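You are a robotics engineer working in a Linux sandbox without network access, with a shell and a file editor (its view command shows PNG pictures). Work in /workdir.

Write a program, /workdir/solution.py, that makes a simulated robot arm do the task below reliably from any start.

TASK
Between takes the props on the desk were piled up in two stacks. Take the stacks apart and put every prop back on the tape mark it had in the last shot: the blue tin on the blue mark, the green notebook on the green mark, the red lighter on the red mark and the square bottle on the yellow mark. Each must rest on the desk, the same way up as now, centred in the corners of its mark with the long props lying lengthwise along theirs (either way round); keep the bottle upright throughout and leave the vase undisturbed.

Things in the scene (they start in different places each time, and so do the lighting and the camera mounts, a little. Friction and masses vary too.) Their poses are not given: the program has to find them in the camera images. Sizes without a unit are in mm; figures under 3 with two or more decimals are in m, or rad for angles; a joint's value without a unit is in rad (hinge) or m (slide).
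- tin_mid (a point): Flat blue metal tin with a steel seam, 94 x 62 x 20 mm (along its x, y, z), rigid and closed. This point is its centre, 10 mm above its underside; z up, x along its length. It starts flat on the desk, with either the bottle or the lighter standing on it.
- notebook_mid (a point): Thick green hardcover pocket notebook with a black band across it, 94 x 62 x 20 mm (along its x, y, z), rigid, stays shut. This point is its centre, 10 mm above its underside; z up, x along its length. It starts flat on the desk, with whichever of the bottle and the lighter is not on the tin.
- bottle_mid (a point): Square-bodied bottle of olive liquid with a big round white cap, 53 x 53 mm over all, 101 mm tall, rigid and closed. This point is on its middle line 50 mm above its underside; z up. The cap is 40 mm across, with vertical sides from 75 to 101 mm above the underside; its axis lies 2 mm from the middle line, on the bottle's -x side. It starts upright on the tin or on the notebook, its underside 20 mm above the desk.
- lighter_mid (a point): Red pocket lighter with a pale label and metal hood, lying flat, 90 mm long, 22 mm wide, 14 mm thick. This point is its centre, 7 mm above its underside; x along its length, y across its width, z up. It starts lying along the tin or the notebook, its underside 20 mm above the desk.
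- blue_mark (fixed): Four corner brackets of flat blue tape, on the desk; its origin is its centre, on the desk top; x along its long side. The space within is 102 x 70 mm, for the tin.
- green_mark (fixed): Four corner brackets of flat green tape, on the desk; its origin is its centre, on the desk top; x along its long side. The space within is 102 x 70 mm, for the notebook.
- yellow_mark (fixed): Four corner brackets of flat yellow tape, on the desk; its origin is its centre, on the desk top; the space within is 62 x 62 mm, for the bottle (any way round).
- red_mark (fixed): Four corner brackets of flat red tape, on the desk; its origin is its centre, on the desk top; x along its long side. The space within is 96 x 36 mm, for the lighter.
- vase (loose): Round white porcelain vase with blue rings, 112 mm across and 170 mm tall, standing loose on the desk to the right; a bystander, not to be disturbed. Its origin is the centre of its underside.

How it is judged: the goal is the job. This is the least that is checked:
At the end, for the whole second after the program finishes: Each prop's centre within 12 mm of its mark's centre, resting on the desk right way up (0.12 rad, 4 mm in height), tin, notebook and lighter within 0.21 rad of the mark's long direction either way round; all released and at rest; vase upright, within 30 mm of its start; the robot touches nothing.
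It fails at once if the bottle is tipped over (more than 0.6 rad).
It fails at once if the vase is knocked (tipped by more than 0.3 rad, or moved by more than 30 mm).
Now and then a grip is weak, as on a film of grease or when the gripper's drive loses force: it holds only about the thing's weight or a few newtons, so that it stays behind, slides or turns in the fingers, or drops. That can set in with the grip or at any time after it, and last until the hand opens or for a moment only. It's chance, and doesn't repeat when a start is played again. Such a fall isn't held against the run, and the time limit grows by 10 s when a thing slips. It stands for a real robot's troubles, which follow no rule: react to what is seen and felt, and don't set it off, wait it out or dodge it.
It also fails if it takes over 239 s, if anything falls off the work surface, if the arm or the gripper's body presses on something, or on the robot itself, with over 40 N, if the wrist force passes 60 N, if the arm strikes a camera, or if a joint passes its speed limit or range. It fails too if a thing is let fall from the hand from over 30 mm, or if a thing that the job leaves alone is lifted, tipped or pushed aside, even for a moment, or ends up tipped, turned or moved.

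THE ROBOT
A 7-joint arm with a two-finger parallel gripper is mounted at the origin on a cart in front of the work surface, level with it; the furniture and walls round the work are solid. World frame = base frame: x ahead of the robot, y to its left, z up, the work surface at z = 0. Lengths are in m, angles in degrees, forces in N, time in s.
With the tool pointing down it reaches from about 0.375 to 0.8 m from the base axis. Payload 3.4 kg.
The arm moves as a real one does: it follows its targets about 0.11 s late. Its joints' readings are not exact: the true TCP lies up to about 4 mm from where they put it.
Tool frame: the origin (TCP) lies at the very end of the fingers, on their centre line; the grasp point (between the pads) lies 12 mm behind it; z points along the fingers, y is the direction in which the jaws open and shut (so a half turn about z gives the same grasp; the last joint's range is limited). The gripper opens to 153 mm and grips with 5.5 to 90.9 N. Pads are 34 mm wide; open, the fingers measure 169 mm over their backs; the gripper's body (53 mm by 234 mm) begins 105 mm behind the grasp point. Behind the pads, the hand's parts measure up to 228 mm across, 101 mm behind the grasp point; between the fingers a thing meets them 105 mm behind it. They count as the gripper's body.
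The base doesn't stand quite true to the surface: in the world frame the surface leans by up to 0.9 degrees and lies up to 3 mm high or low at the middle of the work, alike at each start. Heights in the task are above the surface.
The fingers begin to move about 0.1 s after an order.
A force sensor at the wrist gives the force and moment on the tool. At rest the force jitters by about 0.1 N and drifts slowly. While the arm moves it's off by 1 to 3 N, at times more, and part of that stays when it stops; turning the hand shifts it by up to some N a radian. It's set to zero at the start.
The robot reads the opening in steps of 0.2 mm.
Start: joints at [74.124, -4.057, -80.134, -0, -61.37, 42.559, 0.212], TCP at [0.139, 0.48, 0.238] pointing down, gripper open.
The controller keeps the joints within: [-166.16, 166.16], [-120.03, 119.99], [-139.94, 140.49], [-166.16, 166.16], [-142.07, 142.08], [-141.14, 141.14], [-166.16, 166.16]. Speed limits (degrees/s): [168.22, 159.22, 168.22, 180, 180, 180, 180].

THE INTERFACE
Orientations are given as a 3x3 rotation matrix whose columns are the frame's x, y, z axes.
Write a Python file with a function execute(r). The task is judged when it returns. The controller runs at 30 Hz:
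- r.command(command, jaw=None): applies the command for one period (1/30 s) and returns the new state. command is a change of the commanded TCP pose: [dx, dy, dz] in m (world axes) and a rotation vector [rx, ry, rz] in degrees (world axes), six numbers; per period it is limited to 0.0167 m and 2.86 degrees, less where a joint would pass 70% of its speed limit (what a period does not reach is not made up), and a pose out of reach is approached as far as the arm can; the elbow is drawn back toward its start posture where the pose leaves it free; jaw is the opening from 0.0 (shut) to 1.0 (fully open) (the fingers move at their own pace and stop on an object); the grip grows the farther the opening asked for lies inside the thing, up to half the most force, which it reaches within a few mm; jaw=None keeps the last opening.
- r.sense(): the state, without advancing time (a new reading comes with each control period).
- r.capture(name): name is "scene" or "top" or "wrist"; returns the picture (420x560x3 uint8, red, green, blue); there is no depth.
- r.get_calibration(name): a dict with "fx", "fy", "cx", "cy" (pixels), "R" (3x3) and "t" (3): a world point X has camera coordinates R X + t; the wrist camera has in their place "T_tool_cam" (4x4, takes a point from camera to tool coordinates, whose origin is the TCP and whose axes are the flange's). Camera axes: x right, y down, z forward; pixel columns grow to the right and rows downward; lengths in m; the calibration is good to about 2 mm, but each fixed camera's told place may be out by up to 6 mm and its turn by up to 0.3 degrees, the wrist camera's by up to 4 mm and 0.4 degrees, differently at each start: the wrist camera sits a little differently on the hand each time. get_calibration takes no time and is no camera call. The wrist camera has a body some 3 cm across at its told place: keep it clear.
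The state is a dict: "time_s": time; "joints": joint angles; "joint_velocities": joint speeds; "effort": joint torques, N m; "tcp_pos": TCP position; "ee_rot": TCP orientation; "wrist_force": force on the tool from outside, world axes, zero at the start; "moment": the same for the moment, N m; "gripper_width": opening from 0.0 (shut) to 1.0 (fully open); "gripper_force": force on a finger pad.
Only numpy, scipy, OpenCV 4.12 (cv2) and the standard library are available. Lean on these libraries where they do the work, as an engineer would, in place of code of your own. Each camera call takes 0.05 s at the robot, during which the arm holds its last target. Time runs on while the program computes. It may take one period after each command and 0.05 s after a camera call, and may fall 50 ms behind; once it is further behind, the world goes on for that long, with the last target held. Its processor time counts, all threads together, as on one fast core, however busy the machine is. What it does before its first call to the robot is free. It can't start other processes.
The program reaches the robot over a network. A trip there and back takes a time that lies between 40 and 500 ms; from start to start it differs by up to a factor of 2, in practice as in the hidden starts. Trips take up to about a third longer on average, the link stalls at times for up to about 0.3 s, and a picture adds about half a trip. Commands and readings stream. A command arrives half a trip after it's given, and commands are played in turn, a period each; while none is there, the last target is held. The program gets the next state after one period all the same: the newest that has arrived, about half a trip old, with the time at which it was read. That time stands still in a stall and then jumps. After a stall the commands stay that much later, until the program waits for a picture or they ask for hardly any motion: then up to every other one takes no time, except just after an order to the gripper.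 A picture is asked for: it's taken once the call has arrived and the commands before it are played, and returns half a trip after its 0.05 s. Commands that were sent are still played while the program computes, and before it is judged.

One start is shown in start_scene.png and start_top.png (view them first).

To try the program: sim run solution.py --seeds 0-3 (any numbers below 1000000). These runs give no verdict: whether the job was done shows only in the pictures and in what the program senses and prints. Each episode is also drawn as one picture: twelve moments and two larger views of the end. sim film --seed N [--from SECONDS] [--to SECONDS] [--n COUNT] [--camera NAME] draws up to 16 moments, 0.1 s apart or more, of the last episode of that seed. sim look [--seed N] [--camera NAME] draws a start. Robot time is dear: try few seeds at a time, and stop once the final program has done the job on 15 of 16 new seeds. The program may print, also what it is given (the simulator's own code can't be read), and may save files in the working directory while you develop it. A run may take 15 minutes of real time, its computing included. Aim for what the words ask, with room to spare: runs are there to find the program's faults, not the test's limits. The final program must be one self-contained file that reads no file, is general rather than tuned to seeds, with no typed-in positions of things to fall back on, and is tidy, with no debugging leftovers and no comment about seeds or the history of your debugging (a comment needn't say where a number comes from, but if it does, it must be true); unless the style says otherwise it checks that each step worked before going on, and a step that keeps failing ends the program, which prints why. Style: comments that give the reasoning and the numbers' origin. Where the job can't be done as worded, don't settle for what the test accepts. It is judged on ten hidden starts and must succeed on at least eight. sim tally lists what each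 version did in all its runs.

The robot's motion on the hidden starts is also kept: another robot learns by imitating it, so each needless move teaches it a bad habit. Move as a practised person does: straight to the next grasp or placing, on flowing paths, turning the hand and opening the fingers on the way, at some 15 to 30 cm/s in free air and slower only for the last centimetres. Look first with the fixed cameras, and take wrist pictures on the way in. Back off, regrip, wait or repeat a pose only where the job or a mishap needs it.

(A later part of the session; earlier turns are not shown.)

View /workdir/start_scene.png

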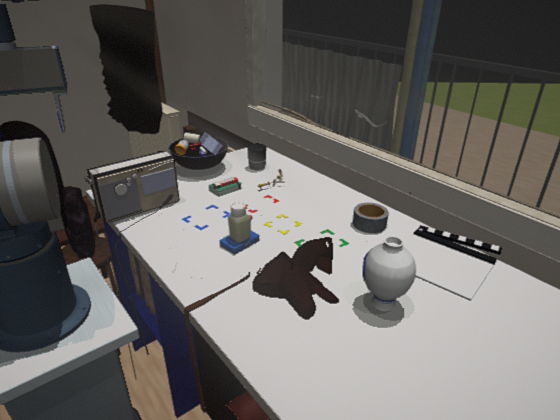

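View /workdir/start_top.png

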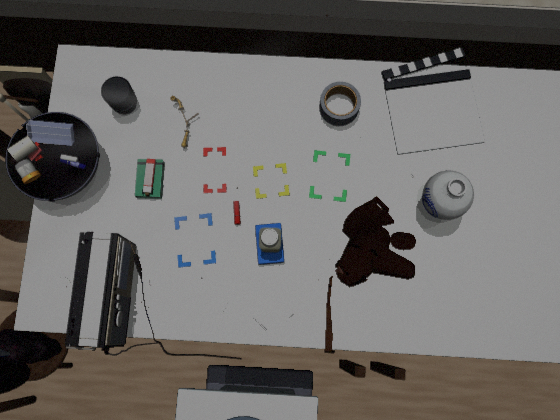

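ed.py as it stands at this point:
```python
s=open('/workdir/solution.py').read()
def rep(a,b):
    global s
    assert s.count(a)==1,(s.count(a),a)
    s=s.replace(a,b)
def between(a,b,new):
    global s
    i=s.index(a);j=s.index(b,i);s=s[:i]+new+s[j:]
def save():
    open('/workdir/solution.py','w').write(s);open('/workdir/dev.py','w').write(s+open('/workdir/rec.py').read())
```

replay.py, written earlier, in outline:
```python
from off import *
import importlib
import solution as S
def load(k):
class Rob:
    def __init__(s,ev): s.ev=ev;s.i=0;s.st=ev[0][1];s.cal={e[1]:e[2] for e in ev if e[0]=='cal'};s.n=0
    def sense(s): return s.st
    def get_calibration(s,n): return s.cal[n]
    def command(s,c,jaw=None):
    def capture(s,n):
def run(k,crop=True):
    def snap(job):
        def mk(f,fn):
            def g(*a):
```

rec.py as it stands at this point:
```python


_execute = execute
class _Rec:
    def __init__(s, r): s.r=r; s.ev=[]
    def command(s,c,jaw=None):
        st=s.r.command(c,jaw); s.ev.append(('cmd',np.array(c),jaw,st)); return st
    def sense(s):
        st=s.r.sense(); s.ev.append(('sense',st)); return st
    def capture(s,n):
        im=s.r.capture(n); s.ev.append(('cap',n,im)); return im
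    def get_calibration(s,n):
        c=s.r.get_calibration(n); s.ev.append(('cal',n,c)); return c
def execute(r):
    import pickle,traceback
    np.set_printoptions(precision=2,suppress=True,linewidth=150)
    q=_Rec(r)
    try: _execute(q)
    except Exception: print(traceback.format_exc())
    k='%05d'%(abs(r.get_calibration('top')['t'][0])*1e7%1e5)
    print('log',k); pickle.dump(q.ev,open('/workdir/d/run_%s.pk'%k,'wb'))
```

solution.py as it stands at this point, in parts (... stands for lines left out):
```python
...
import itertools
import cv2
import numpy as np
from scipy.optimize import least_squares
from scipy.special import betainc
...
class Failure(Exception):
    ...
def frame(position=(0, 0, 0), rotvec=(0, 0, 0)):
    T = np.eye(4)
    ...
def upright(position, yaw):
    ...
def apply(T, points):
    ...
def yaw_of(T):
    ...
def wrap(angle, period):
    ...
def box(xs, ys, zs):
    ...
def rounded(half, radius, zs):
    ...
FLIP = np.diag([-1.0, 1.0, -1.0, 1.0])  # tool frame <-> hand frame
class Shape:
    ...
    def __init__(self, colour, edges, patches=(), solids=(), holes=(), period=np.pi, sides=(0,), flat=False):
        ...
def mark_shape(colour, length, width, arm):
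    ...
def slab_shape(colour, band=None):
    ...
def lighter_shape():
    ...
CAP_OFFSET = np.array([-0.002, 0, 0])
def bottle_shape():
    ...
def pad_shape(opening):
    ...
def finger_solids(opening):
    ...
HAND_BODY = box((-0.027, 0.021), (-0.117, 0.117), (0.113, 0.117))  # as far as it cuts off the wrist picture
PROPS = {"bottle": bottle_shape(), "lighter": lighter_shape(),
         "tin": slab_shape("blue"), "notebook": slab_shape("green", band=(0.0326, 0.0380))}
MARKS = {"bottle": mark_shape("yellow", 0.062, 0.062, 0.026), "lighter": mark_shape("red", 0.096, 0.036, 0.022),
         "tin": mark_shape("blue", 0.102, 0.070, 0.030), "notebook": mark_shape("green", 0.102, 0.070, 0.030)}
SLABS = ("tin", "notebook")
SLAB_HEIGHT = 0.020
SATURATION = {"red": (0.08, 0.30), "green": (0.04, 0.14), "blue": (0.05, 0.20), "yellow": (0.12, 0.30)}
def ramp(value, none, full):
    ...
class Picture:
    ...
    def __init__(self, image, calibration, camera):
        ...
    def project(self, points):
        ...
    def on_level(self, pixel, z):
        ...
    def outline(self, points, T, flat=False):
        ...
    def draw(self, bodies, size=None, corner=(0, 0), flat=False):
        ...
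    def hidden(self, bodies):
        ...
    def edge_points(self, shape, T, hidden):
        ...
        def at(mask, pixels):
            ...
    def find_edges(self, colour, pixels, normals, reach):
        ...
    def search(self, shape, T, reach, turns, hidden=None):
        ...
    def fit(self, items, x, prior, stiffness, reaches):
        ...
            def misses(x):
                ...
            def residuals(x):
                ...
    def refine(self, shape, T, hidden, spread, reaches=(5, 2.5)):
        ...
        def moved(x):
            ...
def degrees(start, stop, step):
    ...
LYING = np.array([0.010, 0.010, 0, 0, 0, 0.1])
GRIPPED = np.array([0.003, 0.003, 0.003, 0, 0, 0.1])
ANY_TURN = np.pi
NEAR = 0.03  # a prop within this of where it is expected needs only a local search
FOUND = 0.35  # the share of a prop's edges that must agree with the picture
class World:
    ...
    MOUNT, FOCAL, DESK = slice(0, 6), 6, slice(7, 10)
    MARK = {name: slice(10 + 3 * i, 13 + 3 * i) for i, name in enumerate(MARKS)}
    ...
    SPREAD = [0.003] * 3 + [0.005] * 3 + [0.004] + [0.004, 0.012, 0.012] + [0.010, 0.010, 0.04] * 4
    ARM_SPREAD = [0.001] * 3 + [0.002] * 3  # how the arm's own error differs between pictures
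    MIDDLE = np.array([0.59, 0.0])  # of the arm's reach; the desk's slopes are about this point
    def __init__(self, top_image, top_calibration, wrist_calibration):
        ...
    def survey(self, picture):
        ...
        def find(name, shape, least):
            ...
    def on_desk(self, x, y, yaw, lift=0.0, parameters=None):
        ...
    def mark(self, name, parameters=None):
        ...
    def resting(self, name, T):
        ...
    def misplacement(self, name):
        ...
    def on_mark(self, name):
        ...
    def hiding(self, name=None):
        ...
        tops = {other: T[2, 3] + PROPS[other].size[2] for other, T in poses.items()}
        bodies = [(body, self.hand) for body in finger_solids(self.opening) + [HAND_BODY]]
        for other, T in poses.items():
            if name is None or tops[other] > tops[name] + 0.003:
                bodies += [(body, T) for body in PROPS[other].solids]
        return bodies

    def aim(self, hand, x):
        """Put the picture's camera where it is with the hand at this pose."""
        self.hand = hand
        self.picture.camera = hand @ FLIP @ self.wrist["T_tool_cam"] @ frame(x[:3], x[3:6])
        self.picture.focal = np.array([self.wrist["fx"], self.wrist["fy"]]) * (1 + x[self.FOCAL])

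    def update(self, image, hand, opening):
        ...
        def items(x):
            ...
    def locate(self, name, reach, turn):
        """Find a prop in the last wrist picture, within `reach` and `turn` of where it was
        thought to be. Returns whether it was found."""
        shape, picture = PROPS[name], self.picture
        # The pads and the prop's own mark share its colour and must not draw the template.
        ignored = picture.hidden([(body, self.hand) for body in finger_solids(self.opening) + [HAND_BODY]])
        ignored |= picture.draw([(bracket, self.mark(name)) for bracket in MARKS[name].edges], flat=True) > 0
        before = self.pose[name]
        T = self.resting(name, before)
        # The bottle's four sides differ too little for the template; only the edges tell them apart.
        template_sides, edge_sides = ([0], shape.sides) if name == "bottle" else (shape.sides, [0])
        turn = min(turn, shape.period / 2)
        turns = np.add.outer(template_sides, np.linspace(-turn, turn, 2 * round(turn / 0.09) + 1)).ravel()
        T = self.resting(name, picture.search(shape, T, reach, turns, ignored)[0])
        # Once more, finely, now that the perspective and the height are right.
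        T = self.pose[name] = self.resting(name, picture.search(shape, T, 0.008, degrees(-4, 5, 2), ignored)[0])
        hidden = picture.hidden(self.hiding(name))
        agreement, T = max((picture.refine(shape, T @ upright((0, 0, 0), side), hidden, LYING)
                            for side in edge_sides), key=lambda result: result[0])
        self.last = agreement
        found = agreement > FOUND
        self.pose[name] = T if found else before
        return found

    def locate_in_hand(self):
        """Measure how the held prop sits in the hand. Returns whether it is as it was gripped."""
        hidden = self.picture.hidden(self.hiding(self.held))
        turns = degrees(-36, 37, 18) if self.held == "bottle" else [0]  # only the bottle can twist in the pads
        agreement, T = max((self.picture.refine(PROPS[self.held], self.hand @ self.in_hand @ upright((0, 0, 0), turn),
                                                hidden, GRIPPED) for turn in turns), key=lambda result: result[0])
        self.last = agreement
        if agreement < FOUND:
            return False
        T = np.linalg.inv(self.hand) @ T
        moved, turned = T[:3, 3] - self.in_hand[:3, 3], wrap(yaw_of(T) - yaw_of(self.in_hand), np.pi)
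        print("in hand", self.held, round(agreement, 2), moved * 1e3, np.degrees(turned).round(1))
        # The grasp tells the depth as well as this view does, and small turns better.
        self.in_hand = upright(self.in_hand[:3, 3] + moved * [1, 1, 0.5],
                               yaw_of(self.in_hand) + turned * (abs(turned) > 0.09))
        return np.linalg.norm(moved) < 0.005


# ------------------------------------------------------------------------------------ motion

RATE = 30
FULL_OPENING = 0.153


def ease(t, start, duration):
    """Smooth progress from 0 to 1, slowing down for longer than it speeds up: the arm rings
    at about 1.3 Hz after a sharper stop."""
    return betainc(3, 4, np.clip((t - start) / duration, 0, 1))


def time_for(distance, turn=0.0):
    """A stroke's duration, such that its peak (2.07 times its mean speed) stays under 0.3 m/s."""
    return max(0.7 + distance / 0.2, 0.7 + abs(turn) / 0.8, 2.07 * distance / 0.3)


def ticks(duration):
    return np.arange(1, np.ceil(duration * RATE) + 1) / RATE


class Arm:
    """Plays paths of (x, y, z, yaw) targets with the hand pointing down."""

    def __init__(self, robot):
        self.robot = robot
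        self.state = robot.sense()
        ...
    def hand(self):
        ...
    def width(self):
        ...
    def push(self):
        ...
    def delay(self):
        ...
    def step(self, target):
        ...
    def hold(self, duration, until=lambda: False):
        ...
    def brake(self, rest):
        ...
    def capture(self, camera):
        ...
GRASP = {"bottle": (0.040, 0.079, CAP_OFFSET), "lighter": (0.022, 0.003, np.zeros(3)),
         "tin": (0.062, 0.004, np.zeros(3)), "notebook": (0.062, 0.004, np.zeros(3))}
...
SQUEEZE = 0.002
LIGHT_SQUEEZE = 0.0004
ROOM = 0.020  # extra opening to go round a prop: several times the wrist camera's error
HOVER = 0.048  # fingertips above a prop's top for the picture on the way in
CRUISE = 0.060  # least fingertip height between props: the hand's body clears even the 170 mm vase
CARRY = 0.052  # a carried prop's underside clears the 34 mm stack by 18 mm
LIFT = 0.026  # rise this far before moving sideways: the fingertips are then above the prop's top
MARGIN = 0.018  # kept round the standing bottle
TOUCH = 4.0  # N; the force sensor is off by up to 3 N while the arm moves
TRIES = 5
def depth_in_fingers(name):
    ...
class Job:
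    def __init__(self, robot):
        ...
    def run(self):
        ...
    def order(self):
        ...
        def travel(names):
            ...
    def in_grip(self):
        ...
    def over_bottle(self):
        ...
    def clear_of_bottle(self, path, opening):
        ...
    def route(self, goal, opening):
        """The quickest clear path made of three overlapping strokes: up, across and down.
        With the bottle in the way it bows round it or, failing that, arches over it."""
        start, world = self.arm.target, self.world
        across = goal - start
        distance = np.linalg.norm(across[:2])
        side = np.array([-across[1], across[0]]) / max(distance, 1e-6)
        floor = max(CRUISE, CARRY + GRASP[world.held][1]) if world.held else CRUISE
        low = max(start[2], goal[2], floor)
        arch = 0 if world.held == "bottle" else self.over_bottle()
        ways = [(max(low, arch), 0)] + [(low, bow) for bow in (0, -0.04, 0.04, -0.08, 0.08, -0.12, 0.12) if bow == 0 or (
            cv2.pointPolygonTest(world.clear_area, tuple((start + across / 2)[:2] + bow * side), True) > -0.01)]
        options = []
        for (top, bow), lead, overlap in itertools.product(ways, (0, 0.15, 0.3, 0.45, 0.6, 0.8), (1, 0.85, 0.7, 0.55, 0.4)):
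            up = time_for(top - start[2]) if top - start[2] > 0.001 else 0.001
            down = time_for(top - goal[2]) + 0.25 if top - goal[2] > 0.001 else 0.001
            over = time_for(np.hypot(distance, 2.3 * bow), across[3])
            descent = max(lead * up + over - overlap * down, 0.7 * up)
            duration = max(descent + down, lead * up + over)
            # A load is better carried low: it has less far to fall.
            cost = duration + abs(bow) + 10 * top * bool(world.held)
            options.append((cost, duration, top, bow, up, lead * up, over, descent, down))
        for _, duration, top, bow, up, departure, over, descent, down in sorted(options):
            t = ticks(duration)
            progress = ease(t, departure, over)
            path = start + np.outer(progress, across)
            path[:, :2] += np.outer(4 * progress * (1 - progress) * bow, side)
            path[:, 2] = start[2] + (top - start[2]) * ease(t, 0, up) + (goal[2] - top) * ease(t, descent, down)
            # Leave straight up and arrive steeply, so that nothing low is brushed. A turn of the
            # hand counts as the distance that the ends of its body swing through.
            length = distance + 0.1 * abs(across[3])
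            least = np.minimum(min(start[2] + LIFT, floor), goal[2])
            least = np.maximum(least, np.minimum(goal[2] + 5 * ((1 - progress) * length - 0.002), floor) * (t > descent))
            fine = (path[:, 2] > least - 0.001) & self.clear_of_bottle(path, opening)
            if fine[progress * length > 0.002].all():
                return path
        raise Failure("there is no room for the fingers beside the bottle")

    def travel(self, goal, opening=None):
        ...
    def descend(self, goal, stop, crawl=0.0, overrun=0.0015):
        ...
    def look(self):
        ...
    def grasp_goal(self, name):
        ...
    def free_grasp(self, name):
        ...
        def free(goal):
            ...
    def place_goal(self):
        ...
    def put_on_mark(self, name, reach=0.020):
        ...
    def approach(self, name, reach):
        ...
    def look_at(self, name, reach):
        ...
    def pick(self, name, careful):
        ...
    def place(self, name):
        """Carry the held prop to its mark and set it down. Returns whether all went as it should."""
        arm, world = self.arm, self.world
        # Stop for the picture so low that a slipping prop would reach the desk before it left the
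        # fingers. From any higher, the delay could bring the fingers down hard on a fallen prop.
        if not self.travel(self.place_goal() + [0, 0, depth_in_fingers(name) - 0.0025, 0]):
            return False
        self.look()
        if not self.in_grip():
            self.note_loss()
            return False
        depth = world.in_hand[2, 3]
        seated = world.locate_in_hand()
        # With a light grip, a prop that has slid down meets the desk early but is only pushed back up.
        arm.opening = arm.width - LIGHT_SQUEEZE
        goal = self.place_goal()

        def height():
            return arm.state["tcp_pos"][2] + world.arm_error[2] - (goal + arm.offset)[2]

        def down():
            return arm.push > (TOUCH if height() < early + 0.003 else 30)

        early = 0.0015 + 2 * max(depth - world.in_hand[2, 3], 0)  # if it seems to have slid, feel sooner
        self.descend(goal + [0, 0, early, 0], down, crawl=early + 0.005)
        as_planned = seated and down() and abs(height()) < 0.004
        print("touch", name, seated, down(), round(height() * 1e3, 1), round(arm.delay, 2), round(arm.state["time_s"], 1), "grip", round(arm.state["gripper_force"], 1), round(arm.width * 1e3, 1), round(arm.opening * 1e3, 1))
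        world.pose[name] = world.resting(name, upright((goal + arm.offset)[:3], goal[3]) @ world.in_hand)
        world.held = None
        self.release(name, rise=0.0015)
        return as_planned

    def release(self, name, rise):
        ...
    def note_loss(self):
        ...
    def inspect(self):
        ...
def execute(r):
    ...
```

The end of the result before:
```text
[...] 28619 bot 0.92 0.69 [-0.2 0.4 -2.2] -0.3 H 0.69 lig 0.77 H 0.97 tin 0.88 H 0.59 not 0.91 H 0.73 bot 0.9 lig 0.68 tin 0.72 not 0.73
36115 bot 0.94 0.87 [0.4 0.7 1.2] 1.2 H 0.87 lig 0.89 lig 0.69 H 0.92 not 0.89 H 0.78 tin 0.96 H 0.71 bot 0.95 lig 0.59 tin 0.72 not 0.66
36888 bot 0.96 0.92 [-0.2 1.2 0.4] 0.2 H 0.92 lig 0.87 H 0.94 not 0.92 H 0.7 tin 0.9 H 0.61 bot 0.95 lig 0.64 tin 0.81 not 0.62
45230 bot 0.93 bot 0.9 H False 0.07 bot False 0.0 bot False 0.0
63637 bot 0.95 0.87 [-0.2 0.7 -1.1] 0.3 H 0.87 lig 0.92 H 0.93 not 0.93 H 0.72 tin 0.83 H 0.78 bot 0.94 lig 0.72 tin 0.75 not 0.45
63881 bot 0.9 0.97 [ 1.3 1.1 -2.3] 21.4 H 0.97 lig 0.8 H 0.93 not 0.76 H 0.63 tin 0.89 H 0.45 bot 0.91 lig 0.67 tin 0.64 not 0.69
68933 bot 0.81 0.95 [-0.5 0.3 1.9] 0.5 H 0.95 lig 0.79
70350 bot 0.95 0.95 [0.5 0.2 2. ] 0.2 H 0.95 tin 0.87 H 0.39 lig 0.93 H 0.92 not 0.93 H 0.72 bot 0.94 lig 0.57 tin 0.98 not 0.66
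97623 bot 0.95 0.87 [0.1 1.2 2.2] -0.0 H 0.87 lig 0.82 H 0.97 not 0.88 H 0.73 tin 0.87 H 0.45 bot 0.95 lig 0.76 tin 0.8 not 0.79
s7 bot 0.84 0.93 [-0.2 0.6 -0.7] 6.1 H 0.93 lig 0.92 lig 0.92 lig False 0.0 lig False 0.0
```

```bash
cd /workdir; python3 - <<'E'
from ed import *
rep('''        ignored |= picture.draw([(bracket, self.mark(name)) for bracket in MARKS[name].edges], flat=True) > 0
''','''        ignored |= self.tape(name)
''')
rep("hidden = picture.hidden(self.hiding(name))\n","hidden = picture.hidden(self.hiding(name)) | self.tape(name)\n")
between("        hidden = self.picture.hidden(self.hiding(self.held))","        self.last = agreement\n        if agreement < FOUND",'''        shape, T = PROPS[self.held], self.hand @ self.in_hand
        hidden = self.picture.hidden(self.hiding(self.held)) | self.tape(self.held)
        fits = [self.picture.refine(shape, T, hidden, GRIPPED)]
        if self.held == "bottle" and fits[0][0] < 0.75:  # only the bottle can twist in the pads
            twisted = (self.picture.refine(shape, T @ upright((0, 0, 0), turn), hidden, GRIPPED)
                       for turn in np.radians([-36, -18, 18, 36]))
            fits += [fit for fit in twisted if fit[0] > 0.75]
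        agreement, T = max(fits, key=lambda fit: fit[0])
''')
rep('''    def aim(self''','''    def tape(self, name):
        """Where the last picture shows the named prop's mark."""
        mask = self.picture.draw([(bracket, self.mark(name)) for bracket in MARKS[name].edges], flat=True)
        return cv2.dilate(mask, np.ones((3, 3), np.uint8)) > 0

    def aim(self''')
save()
E
cat > all.sh <<'E'
for k in "$@"; do echo $k $(python3 replay.py $k 2>&1| grep -E "locate|in hand bottle" | sed -E "s/ +[0-9]+ locate \('(...).*',\)/\1/; s/ +[0-9]+ locate_in_hand \(\)/H/; s/ t[0-9.]+$//; s/True //; s/in hand bottle//"); done
E
bash all.sh 27391 70350 97623 63881 63637; sim run dev.py --seeds 19-22 | grep -v drawn
```

```text
27391 bot 0.97 0.61 [ 0.7 2.1 -0.2] -0.0 H 0.61 lig 0.8 H 0.96 tin 0.87 H 0.89 not 0.85 H 0.97 bot 0.96 lig 0.6 tin 0.74 not 0.86
70350 bot 0.95 0.95 [0.5 0.2 2. ] 0.2 H 0.95 tin 0.87 H 0.61 lig 0.93 H 0.92 not 0.93 H 0.95 bot 0.95 lig 0.6 tin 0.99 not 0.8
97623 bot 0.95 0.87 [0.1 1.2 2.2] 0.1 H 0.87 lig 0.82 H 0.97 not 0.88 H 0.98 tin 0.87 H 0.66 bot 0.97 lig 0.76 tin 0.91 not 0.98
63881 bot 0.9 0.98 [ 1.3 1. -2.3] 21.6 H 0.98 lig 0.8 H 0.93 not 0.76 H 0.81 tin 0.89 H 0.64 bot 0.91 lig 0.65 tin 0.83 not 0.86
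63637 bot 0.95 0.9 [-0.2 0.7 -1.3] 0.2 H 0.9 lig 0.92 H 0.93 not 0.93 H 0.96 tin 0.83 H 0.9 bot 0.95 lig 0.72 tin 0.88 not 0.45
seed 19: ran (55.17 s, 1.07 s of it while the program computed)
  peaks (forces smoothed over 0.04 s; joint_speed as a share of its limit): {'wrist_N': 19.83, 'joint_speed': 0.33}
  printed:
    in hand bottle 0.93 [-0.62  0.16  0.64] -0.1
    touch bottle True True -3.2 0.6 14.7 grip 20.5 40.1 39.4
    in hand lighter 0.96 [-0.17  0.05  0.63] 0.2
    touch lighter True True -1.0 0.61 26.9 grip 21.1 21.8 21.2
    in hand notebook 0.72 [-0.18 -0.01 -0.73] 0.2
    touch notebook True True 0.2 0.61 38.4 grip 20.5 61.9 61.5
    in hand tin 0.68 [-0.35  0.36  1.48] 0.1
    touch tin True True -0.7 0.61 50.7 grip 14.4 62.1 61.7
    ('bottle', [0.5, 1.0, 1.0]) ('lighter', [-1.3, -0.0, 0.4]) ('tin', [0.6, -0.0, 0.1]) ('notebook', [0.4, 0.5, 0.4])
    All four props are on their marks.
    log 63881
seed 20: ran (57.02 s, 1.28 s of it while the program computed)
  peaks (forces smoothed over 0.04 s; joint_speed as a share of its limit): {'wrist_N': 16.65, 'joint_speed': 0.38}
  printed:
    in hand bottle 0.85 [-1.37  0.25 -2.18] -3.5
    touch bottle True True -0.9 0.45 13.4 grip 25.2 39.9 39.4
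    in hand lighter 0.9 [-0.74  0.5  -1.07] -0.3
    touch lighter True True -0.5 0.44 24.6 grip 25.6 21.6 21.1
    The notebook slipped out of the fingers.
    in hand notebook 0.83 [-0.44  0.01  0.32] 0.1
    touch notebook True True 0.6 0.45 41.8 grip 20.1 61.9 61.5
    in hand tin 0.78 [-0.43 -0.08  0.09] 0.4
    touch tin True True 0.0 0.44 51.7 grip 20.8 62.1 61.5
    ('bottle', [-0.2, 0.7, 3.4]) ('lighter', [-0.6, -0.3, 0.1]) ('tin', [-0.5, 0.5, 0.0]) ('notebook', [-0.2, 0.2, 0.0])
    All four props are on their marks.
    log 03550
seed 21: ran (50.94 s, 1.37 s of it while the program computed)
  peaks (forces smoothed over 0.04 s; joint_speed as a share of its limit): {'wrist_N': 15.52, 'joint_speed': 0.37}
  printed:
    in hand bottle 0.94 [ 0.1  -0.04  0.68] 0.3
    touch bottle True True -1.5 0.48 12.9 grip 25.2 39.9 39.4
    in hand lighter 0.96 [-0.09  0.01 -1.21] 0.0
    touch lighter True True -0.6 0.48 23.7 grip 20.9 21.8 21.2
    in hand tin 0.91 [-0.28  0.11 -0.64] 0.0
    touch tin True True 0.2 0.48 34.0 grip 21.0 62.1 61.5
    in hand notebook 0.97 [ 0.41  0.1  -2.49] 0.1
    touch notebook True True 2.3 0.49 46.3 grip 19.5 61.9 61.5
    ('bottle', [0.3, 0.4, 1.1]) ('lighter', [-0.6, 0.9, 0.4]) ('tin', [0.4, 0.0, 0.2]) ('notebook', [-0.3, 0.4, 0.2])
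    All four props are on their marks.
    log 10543
seed 22: ran (52.84 s, 0.94 s of it while the program computed)
  peaks (forces smoothed over 0.04 s; joint_speed as a share of its limit): {'wrist_N': 19.35, 'joint_speed': 0.27}
  printed:
    in hand bottle 0.96 [-0.21  0.32  2.63] 0.2
    touch bottle True True 1.5 0.63 13.3 grip 25.2 39.9 39.4
    in hand lighter 0.97 [-0.29  0.22 -0.58] -0.1
    touch lighter True True -1.1 0.63 25.1 grip 20.7 21.8 21.2
    in hand notebook 0.97 [-0.    0.08  1.59] 0.2
    touch notebook True True 0.6 0.63 35.9 grip 20.4 61.9 61.5
    in hand tin 0.87 [-0.8   0.07 -0.34] 0.4
    touch tin True True 0.4 0.63 47.8 grip 20.6 61.9 61.5
    ('bottle', [-0.3, -0.2, 1.5]) ('lighter', [-0.6, -0.4, 0.5]) ('tin', [0.8, -0.4, 0.1]) ('notebook', [-0.7, 0.8, 0.1])
    All four props are on their marks.
    log 43803
4 run
```

```bash
cd /workdir; python3 - <<'E'
from ed import *
between("        # The grasp tells the depth","        return np.linalg.norm(moved)",'''        # The grasp tells the depth about as well as this view does, so take the mean of the two.
        self.in_hand = upright(self.in_hand[:3, 3] + moved * [1, 1, 0.5], yaw_of(T))
''')
rep("abs(height()) < 0.004","abs(height()) < 0.005")
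rep("crawl=early + 0.005","crawl=early + 0.007")
save()
d=open('dev.py').read()
d=d.replace('''    def command(s,c,jaw=None):
''','''    n=0;dist=0;left=0
    def command(s,c,jaw=None):
        st=s.r.sense()
        if st['gripper_force']>10: s.dist+=np.hypot(c[0],c[1])
        else: s.dist=0
        w=round(jaw*153)
        if not hasattr(s,'done'): s.done=[]
        if s.dist>0.085 and s.done.count(w)<(2 if w==60 else 1) and st['time_s']>getattr(s,'t',-99)+(22 if w==60 and w in s.done else 3): s.done.append(w);s.left=7;s.dist=0;s.t=st['time_s'];print('INJECT',w,st['time_s'])
        if s.left: s.left-=1;jaw+=0.005/0.153
''')
open('dev2.py','w').write(d)
E
sim run dev2.py --seeds 23-25
```

```text
seed 23: ran (14.94 s, 0.88 s of it while the program computed)
  peaks (forces smoothed over 0.04 s; joint_speed as a share of its limit): {'wrist_N': 1.89, 'joint_speed': 0.21}
  printed:
    INJECT 38 8.7167
    The bottle slipped out of the fingers.
    Stopped: the wrist camera cannot find the bottle lying the right way up.
    log 01024
seed 24: ran (15.1 s, 0.99 s of it while the program computed)
  peaks (forces smoothed over 0.04 s; joint_speed as a share of its limit): {'wrist_N': 4.53, 'joint_speed': 0.31}
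  printed:
    INJECT 38 8.6583
    The bottle slipped out of the fingers.
    Stopped: the wrist camera cannot find the bottle lying the right way up.
    log 27231
seed 25: ran (16.97 s, 0.97 s of it while the program computed)
  peaks (forces smoothed over 0.04 s; joint_speed as a share of its limit): {'wrist_N': 5.76, 'joint_speed': 0.24}
  printed:
    INJECT 38 8.1083
    The bottle slipped out of the fingers.
    Stopped: the wrist camera cannot find the bottle lying the right way up.
    log 90503
seed 23 drawn, picture: /workdir/pics/film_26_23.png
seed 24 drawn, picture: /workdir/pics/film_26_24.png
seed 25 drawn, picture: /workdir/pics/film_26_25.png
3 run
```

```bash
cd /workdir; python3 - <<'E'
from replay import *
R=[]
for k in ('01024','27231','90503'):
    I=[e[2] for e in load(k) if e[0]=='cap'];R.append(np.hstack(I[-2:]))
cv2.imwrite('m.png',np.vstack(R)[:,:,::-1])
E
sim film --seed 23 --from 8.7 --to 10.2 --n 16
```

View /workdir/m.png

```text
picture: /workdir/pics/part_0_23.png
```

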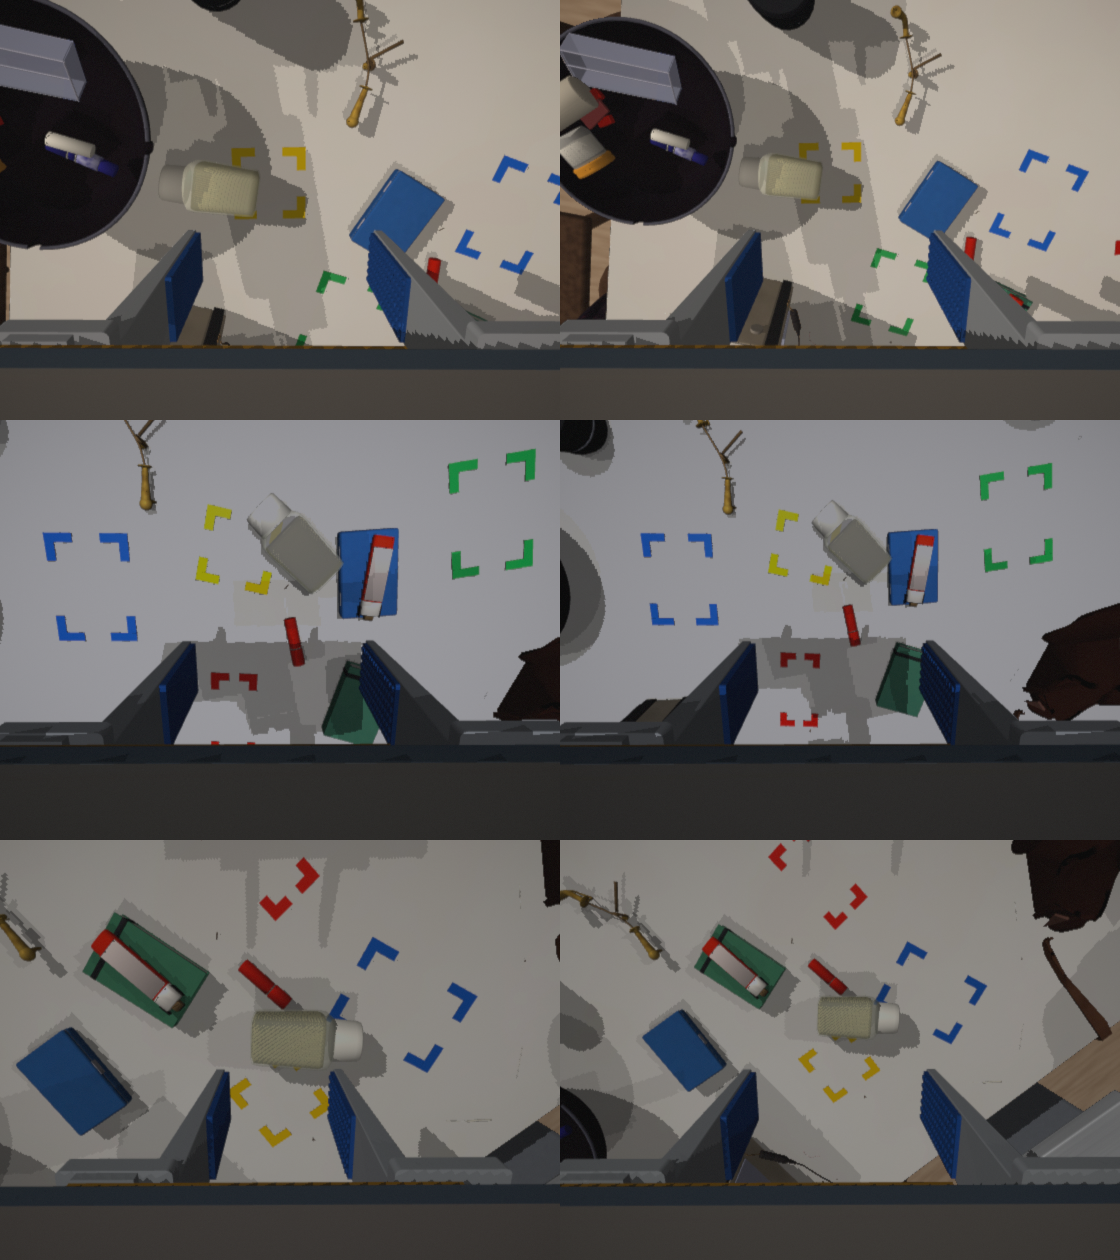

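View /workdir/pics/part_0_23.png

```bash
cd /workdir; python3 - <<'E'
import pickle,numpy as np,glob
np.set_printoptions(precision=0,suppress=True,linewidth=150)
for f in sorted(glob.glob('/workdir/d/run_*.pk')):
    St=[(e[2],e[3]) for e in pickle.load(open(f,'rb')) if e[0]=='cmd']
    out=[];t0=None;cur=None
    for i,(j,s) in enumerate(St):
        g=s['gripper_force']
        if t0 is None and g>10: t0=s['time_s']
        if t0 is not None:
            opened=any(abs(St[k][0]-St[k-1][0])*153>4 and St[k][0]>St[k-1][0] for k in range(max(i-32,1),i+1))
            if g<9 and not opened:
                if cur is None: cur=[s['time_s']-t0,0,[]]
                cur[1]=s['time_s']-t0;cur[2].append(g)
            elif cur: out.append((round(t0,1),round(cur[0],2),round(cur[1],2),round(np.median(cur[2]),1).item(),'ok' if g>9 else 'end'));cur=None
            if opened and g<1: t0=None
    print(f[-8:-3],out)
E
```

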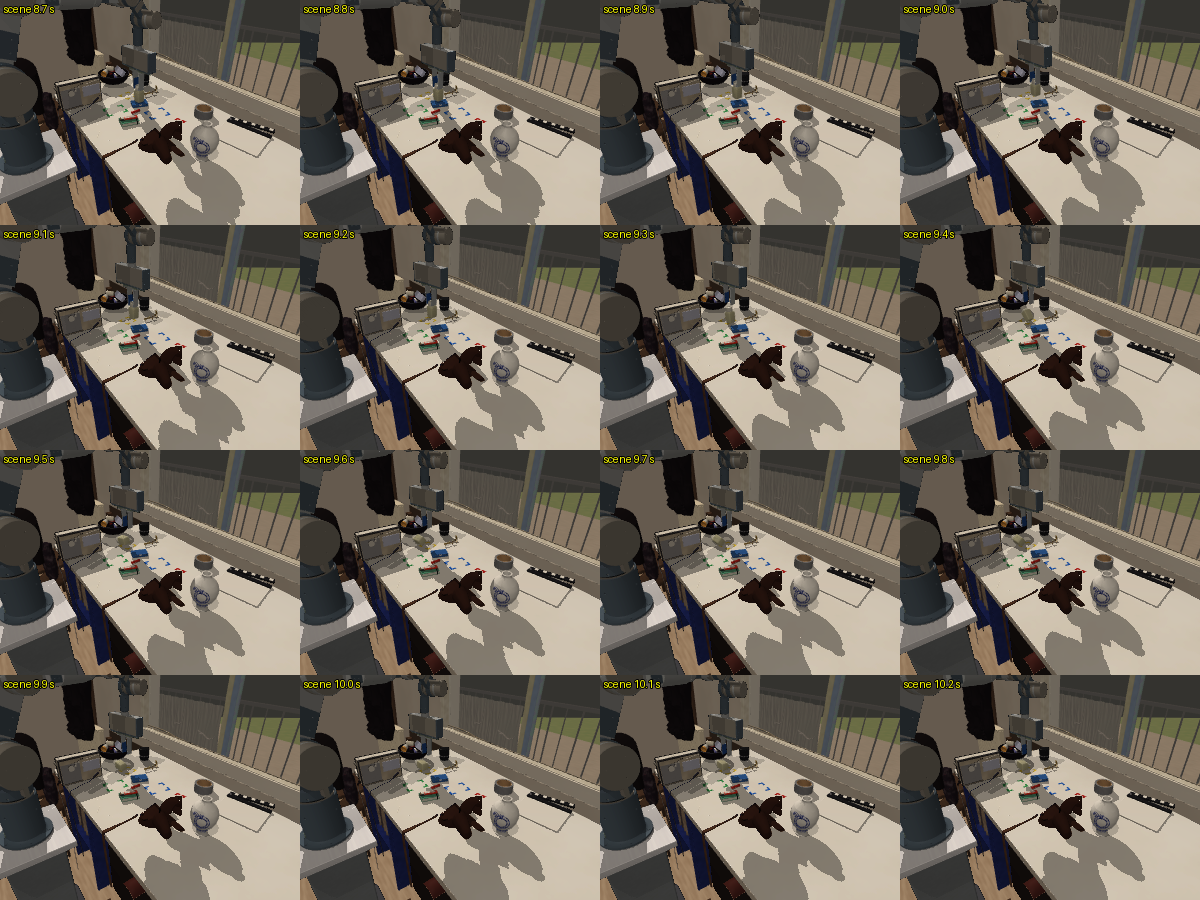

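```text
01024 []
02547 []
03550 [(29.6, 0.22, 1.61, 0.0, 'end')]
10543 [(39.6, 2.33, 2.37, 7.3, 'ok')]
27231 []
27391 []
28619 [(8.6, 1.18, 1.23, 6.3, 'ok'), (18.2, 0.2, 3.72, 1.9, 'ok')]
36115 [(20.6, 0.24, 1.74, 0.0, 'end'), (40.8, 0.46, 0.82, 5.9, 'ok')]
36888 []
38607 []
43803 []
45230 [(26.0, 0.26, 1.96, 5.0, 'end')]
63637 [(26.4, 0.68, 0.68, 8.4, 'ok')]
63881 []
68933 []
70350 [(30.4, 1.97, 2.07, 2.4, 'ok')]
90503 []
97623 []
un_s7 [(16.8, 0.25, 1.56, 0.0, 'end'), (22.3, 1.76, 1.83, 2.1, 'ok')]
```

```bash
cd /workdir; sim film --seed 23 --from 8.8 --to 9.5 --n 8 --camera wrist;sim film --seed 25 --from 8.2 --to 8.9 --n 8 --camera wrist; python3 - <<'E'
import pickle,numpy as np,cv2,glob
np.set_printoptions(precision=1,suppress=True,linewidth=150)
for k,a in (('01024',8.85),('90503',8.25)):
    for e in pickle.load(open(f'/workdir/d/run_{k}.pk','rb')):
        if e[0]=='cmd' and a<e[3]['time_s']<a+.6:
            s=e[3];print('  ',round(s['time_s'],2),s['tcp_pos']*1e3,s['wrist_force'],round(s['gripper_width']*153,1),round(s['gripper_force'],1))
    print()
cv2.imwrite('m.png',np.vstack([cv2.imread(f) for f in sorted(glob.glob('pics/part_[12]_*.png'))]))
E
```

View /workdir/m.png

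```text
picture: /workdir/pics/part_1_23.png
picture: /workdir/pics/part_2_25.png
   8.86 [628.1 143.8 111.8] [-1.2 -1.5 -1.7] 39.8 45.4
   8.88 [628.3 147.7 113.9] [-0.6 -2.2 -1.4] 39.8 45.4
   8.92 [628.7 153.4 116.9] [-0.2 -2.4 -0.7] 39.8 45.4
   8.96 [629.5 161.2 120.4] [ 0.1 -2.1 -0.9] 39.8 45.4
   8.99 [630.2 167.9 123. ] [ 0.6 -1.5 -0.7] 39.8 45.4
   9.03 [630.8 174.9 125.4] [ 0.6 -1.5 -0.9] 39.8 45.4
   9.06 [631.2 182.  127.3] [-0.4 -1.4 -0.7] 39.8 45.4
   9.08 [631.5 187.4 128.5] [ 0.2 -1.6 -0.3] 39.8 45.4
   9.12 [631.9 194.6 129.9] [ 0.3 -1.  -0.6] 39.8 45.4
   9.15 [632.1 201.8 130.8] [ 0.2 -0.7 -1. ] 39.8 45.4
   9.19 [632.4 210.6 131.5] [-0.6 -0.5  0.2] 40.4 0.0
   9.22 [632.6 215.7 131.8] [-0.1 -0.6  1. ] 41.5 0.0
   9.25 [632.8 222.2 131.9] [ 0.4 -0.2 -0.2] 42.3 0.0
   9.29 [632.9 230.  131.8] [-0.1 -0.8  0.4] 42.6 0.0
   9.32 [633.1 235.7 131.6] [-0.5 -1.   0.2] 42.8 0.0
   9.36 [633.2 241.  131.4] [-0.4 -0.3  0.2] 43.0 0.0
   9.39 [633.3 245.9 131.2] [ 0.  -0.9  0.3] 43.0 0.0
   9.42 [633.4 249.3 131. ] [-0.2 -0.9 -0.3] 42.6 0.0

   8.27 [591.9 254.5 109.1] [ 0.8  0.7 -0.3] 39.8 45.4
   8.3 [588.7 251.3 112.1] [ 1.5  1.  -0.6] 39.8 45.4
   8.33 [585.  247.8 115.2] [ 1.2  1.2 -0.6] 39.8 45.4
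   8.37 [581.  243.9 118.1] [ 0.8  0.7 -1. ] 39.8 45.4
   8.41 [575.3 238.5 121.5] [ 0.4  1.  -0.6] 39.8 45.4
   8.44 [570.4 233.9 123.9] [ 0.2  0.4 -0.2] 39.8 45.4
   8.47 [565.2 228.9 125.9] [ 0.3  0.4 -0.3] 39.8 45.4
   8.51 [559.6 223.8 127.7] [ 0.2  0.9 -0.7] 39.8 45.4
   8.54 [553.9 218.4 129.1] [-0.   0.5 -1.1] 39.8 45.4
   8.57 [547.9 212.9 130.2] [ 0.9  1.2 -0.6] 39.8 45.4
   8.59 [544.9 210.1 130.6] [-0.   1.  -0.5] 39.9 10.8
   8.64 [535.8 201.7 131.5] [-0.6  0.7  0.9] 42.0 0.0
   8.68 [529.7 196.1 131.9] [-0.1  0.7  0.8] 42.5 0.0
   8.71 [523.6 190.5 132. ] [-0.2  0.1  0.9] 42.8 0.0
   8.74 [517.6 185.  132. ] [-0.7  0.4  0.7] 42.8 0.0
   8.78 [511.7 179.6 132. ] [-0.4  0.3  0.6] 43.0 0.0
   8.81 [506.1 174.4 131.9] [-1.1 -0.4  0.1] 43.0 0.0
   8.83 [502.  170.7 131.8] [-0.4 -0.  -0. ] 42.2 0.0
```

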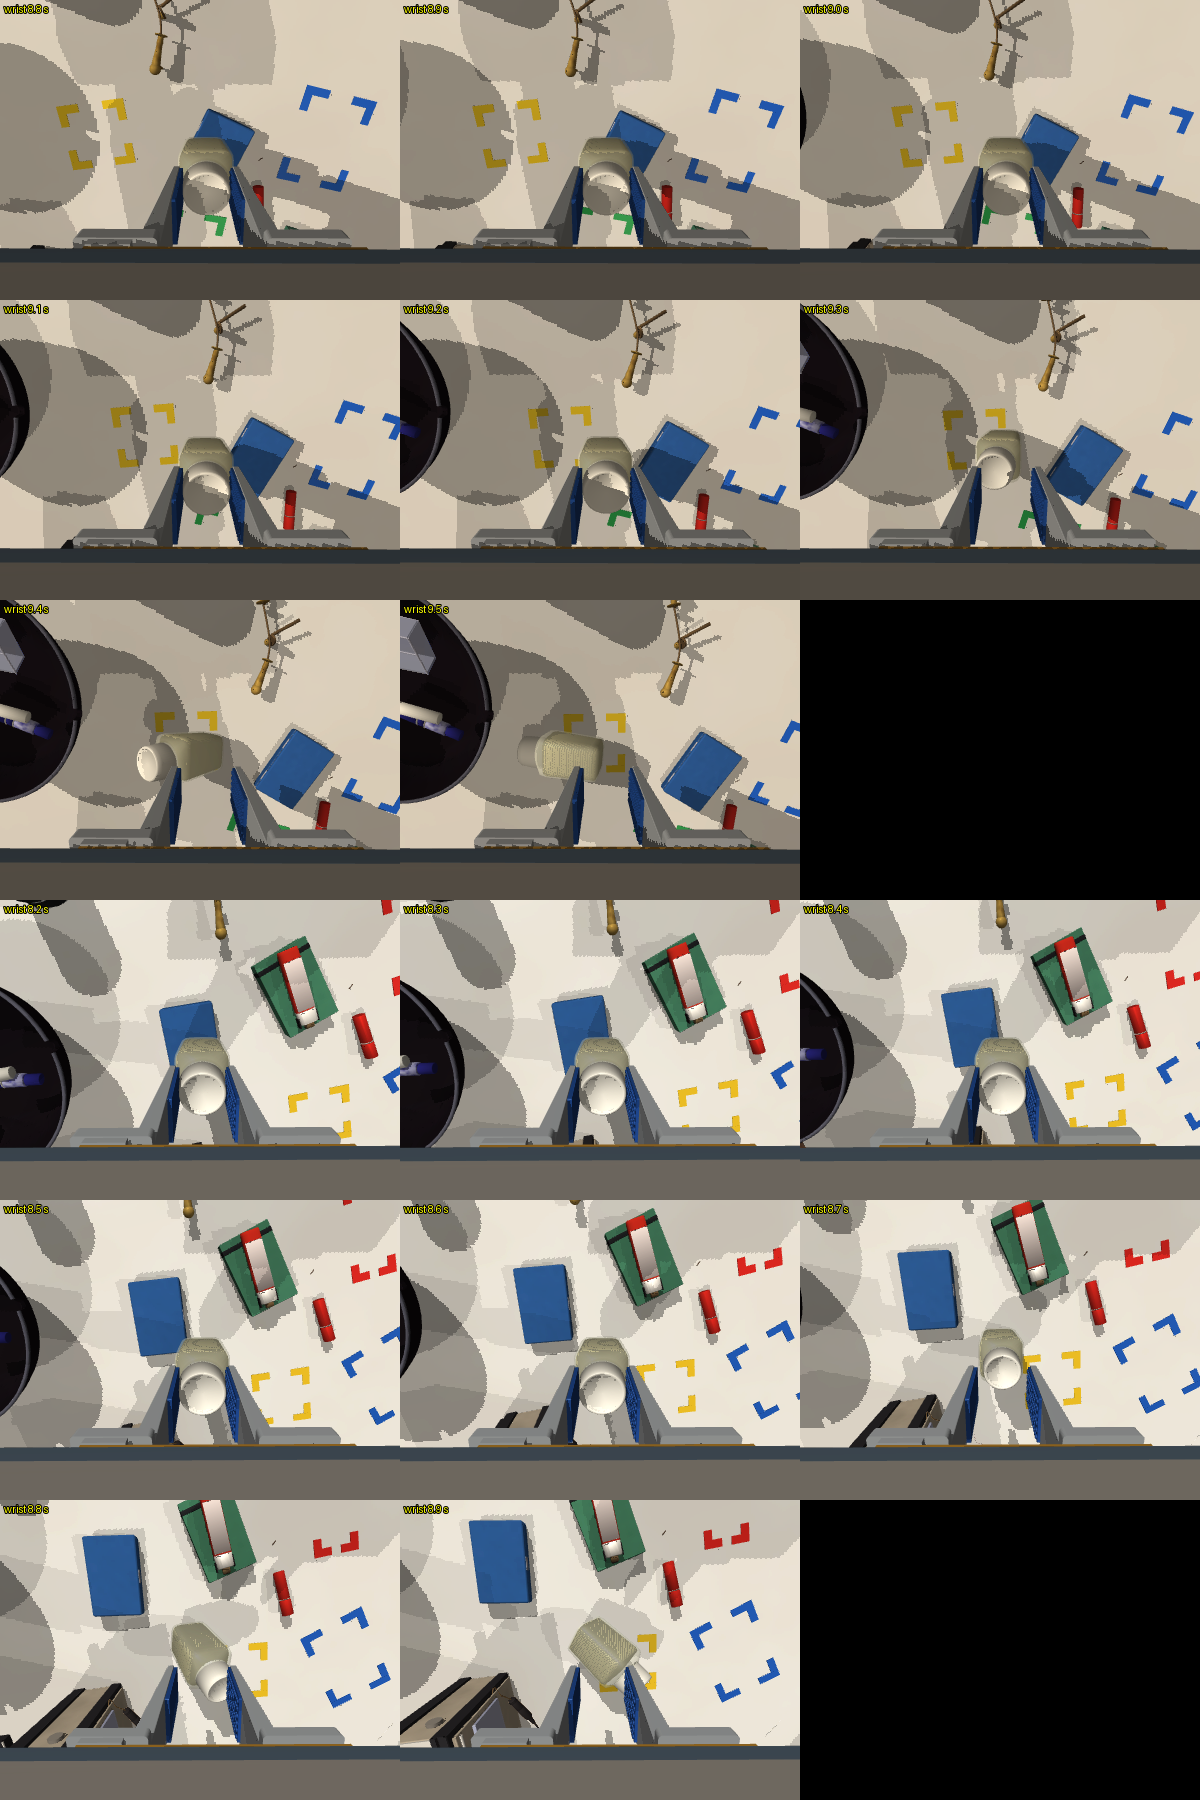

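```bash
cd /workdir; python3 - <<'E'
from ed import *
between("def ease(","def ticks",'''def ease(t, start, duration):
    """Smooth progress from 0 to 1, slowing down for longer than it speeds up, because the arm
    rings at about 1.3 Hz after a sharper stop. Time beyond RAMPS is spent at the peak speed."""
    ramps = min(duration, RAMPS)
    cruised = np.clip(t - start - 0.4 * ramps, 0, duration - ramps)
    progress = betainc(3, 4, np.clip((t - start - cruised) / ramps, 0, 1)) + PEAK * cruised / ramps
    return progress / (1 + PEAK * (duration - ramps) / ramps)


def time_for(distance, turn=0.0, speed=SPEED):
    """The duration of a stroke that stays within `speed`; short strokes and turns are unhurried."""
    within_speed = min(PEAK * distance / speed, distance / speed + RAMPS * (1 - 1 / PEAK))
    return max(within_speed, min(0.7 + distance / 0.2, RAMPS), 0.7 + abs(turn) / 0.8)


''')
rep("FULL_OPENING = 0.153\n",'''FULL_OPENING = 0.153
SPEED = 0.27
BOTTLE_SPEED = 0.15  # a tall thing is carried gently, or it would topple on landing if it slipped
RAMPS = 1.8  # s, the longest that a stroke spends on speeding up and slowing down
PEAK = 2.07  # top speed over mean speed of the curve in ease(), reached 0.4 of the way through
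''')
rep("over = time_for(np.hypot(distance, 2.3 * bow), across[3])","over = time_for(np.hypot(distance, 2.3 * bow), across[3], BOTTLE_SPEED if world.held == \"bottle\" else SPEED)")
save()
open('inj.py','w').write('''
d=open('dev.py').read()
d=d.replace(\'\'\'    def command(s,c,jaw=None):
\'\'\',\'\'\'    n=0;dist=0;left=0
    def command(s,c,jaw=None):
        st=s.r.sense()
        if st['gripper_force']>10: s.dist+=np.hypot(c[0],c[1])
        else: s.dist=0
        w=round(jaw*153)
        if not hasattr(s,'done'): s.done=[]
        if s.dist>0.1 and w in WHICH and s.done.count(w)<(2 if w==60 else 1) and st['time_s']>getattr(s,'t',-99)+(22 if w==60 and w in s.done else 3): s.done.append(w);s.left=7;s.dist=0;s.t=st['time_s'];print('INJECT',w,st['time_s'])
        if s.left: s.left-=1;jaw+=0.005/0.153
\'\'\')
import sys
open('dev2.py','w').write(d+'\\nWHICH='+sys.argv[1]+'\\n')
''')
E
python3 inj.py "(38,20,60)"; sim run dev2.py --seeds 23-25
```

```text
seed 23: ran (14.22 s, 0.89 s of it while the program computed)
  peaks (forces smoothed over 0.04 s; joint_speed as a share of its limit): {'wrist_N': 5.78, 'joint_speed': 0.2}
  printed:
    INJECT 38 7.9583
    The bottle slipped out of the fingers.
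    Stopped: the wrist camera cannot find the bottle lying the right way up.
    log 01024
seed 24: ran (14.12 s, 0.66 s of it while the program computed)
  peaks (forces smoothed over 0.04 s; joint_speed as a share of its limit): {'wrist_N': 4.72, 'joint_speed': 0.24}
  printed:
    INJECT 38 7.6833
    The bottle slipped out of the fingers.
    Stopped: the wrist camera cannot find the bottle lying the right way up.
    log 27231
seed 25: ran (16.42 s, 0.88 s of it while the program computed)
  peaks (forces smoothed over 0.04 s; joint_speed as a share of its limit): {'wrist_N': 5.66, 'joint_speed': 0.18}
  printed:
    INJECT 38 7.6
    The bottle slipped out of the fingers.
    Stopped: the wrist camera cannot find the bottle lying the right way up.
    log 90503
seed 23 drawn, picture: /workdir/pics/film_29_23.png
seed 24 drawn, picture: /workdir/pics/film_29_24.png
seed 25 drawn, picture: /workdir/pics/film_29_25.png
3 run
```

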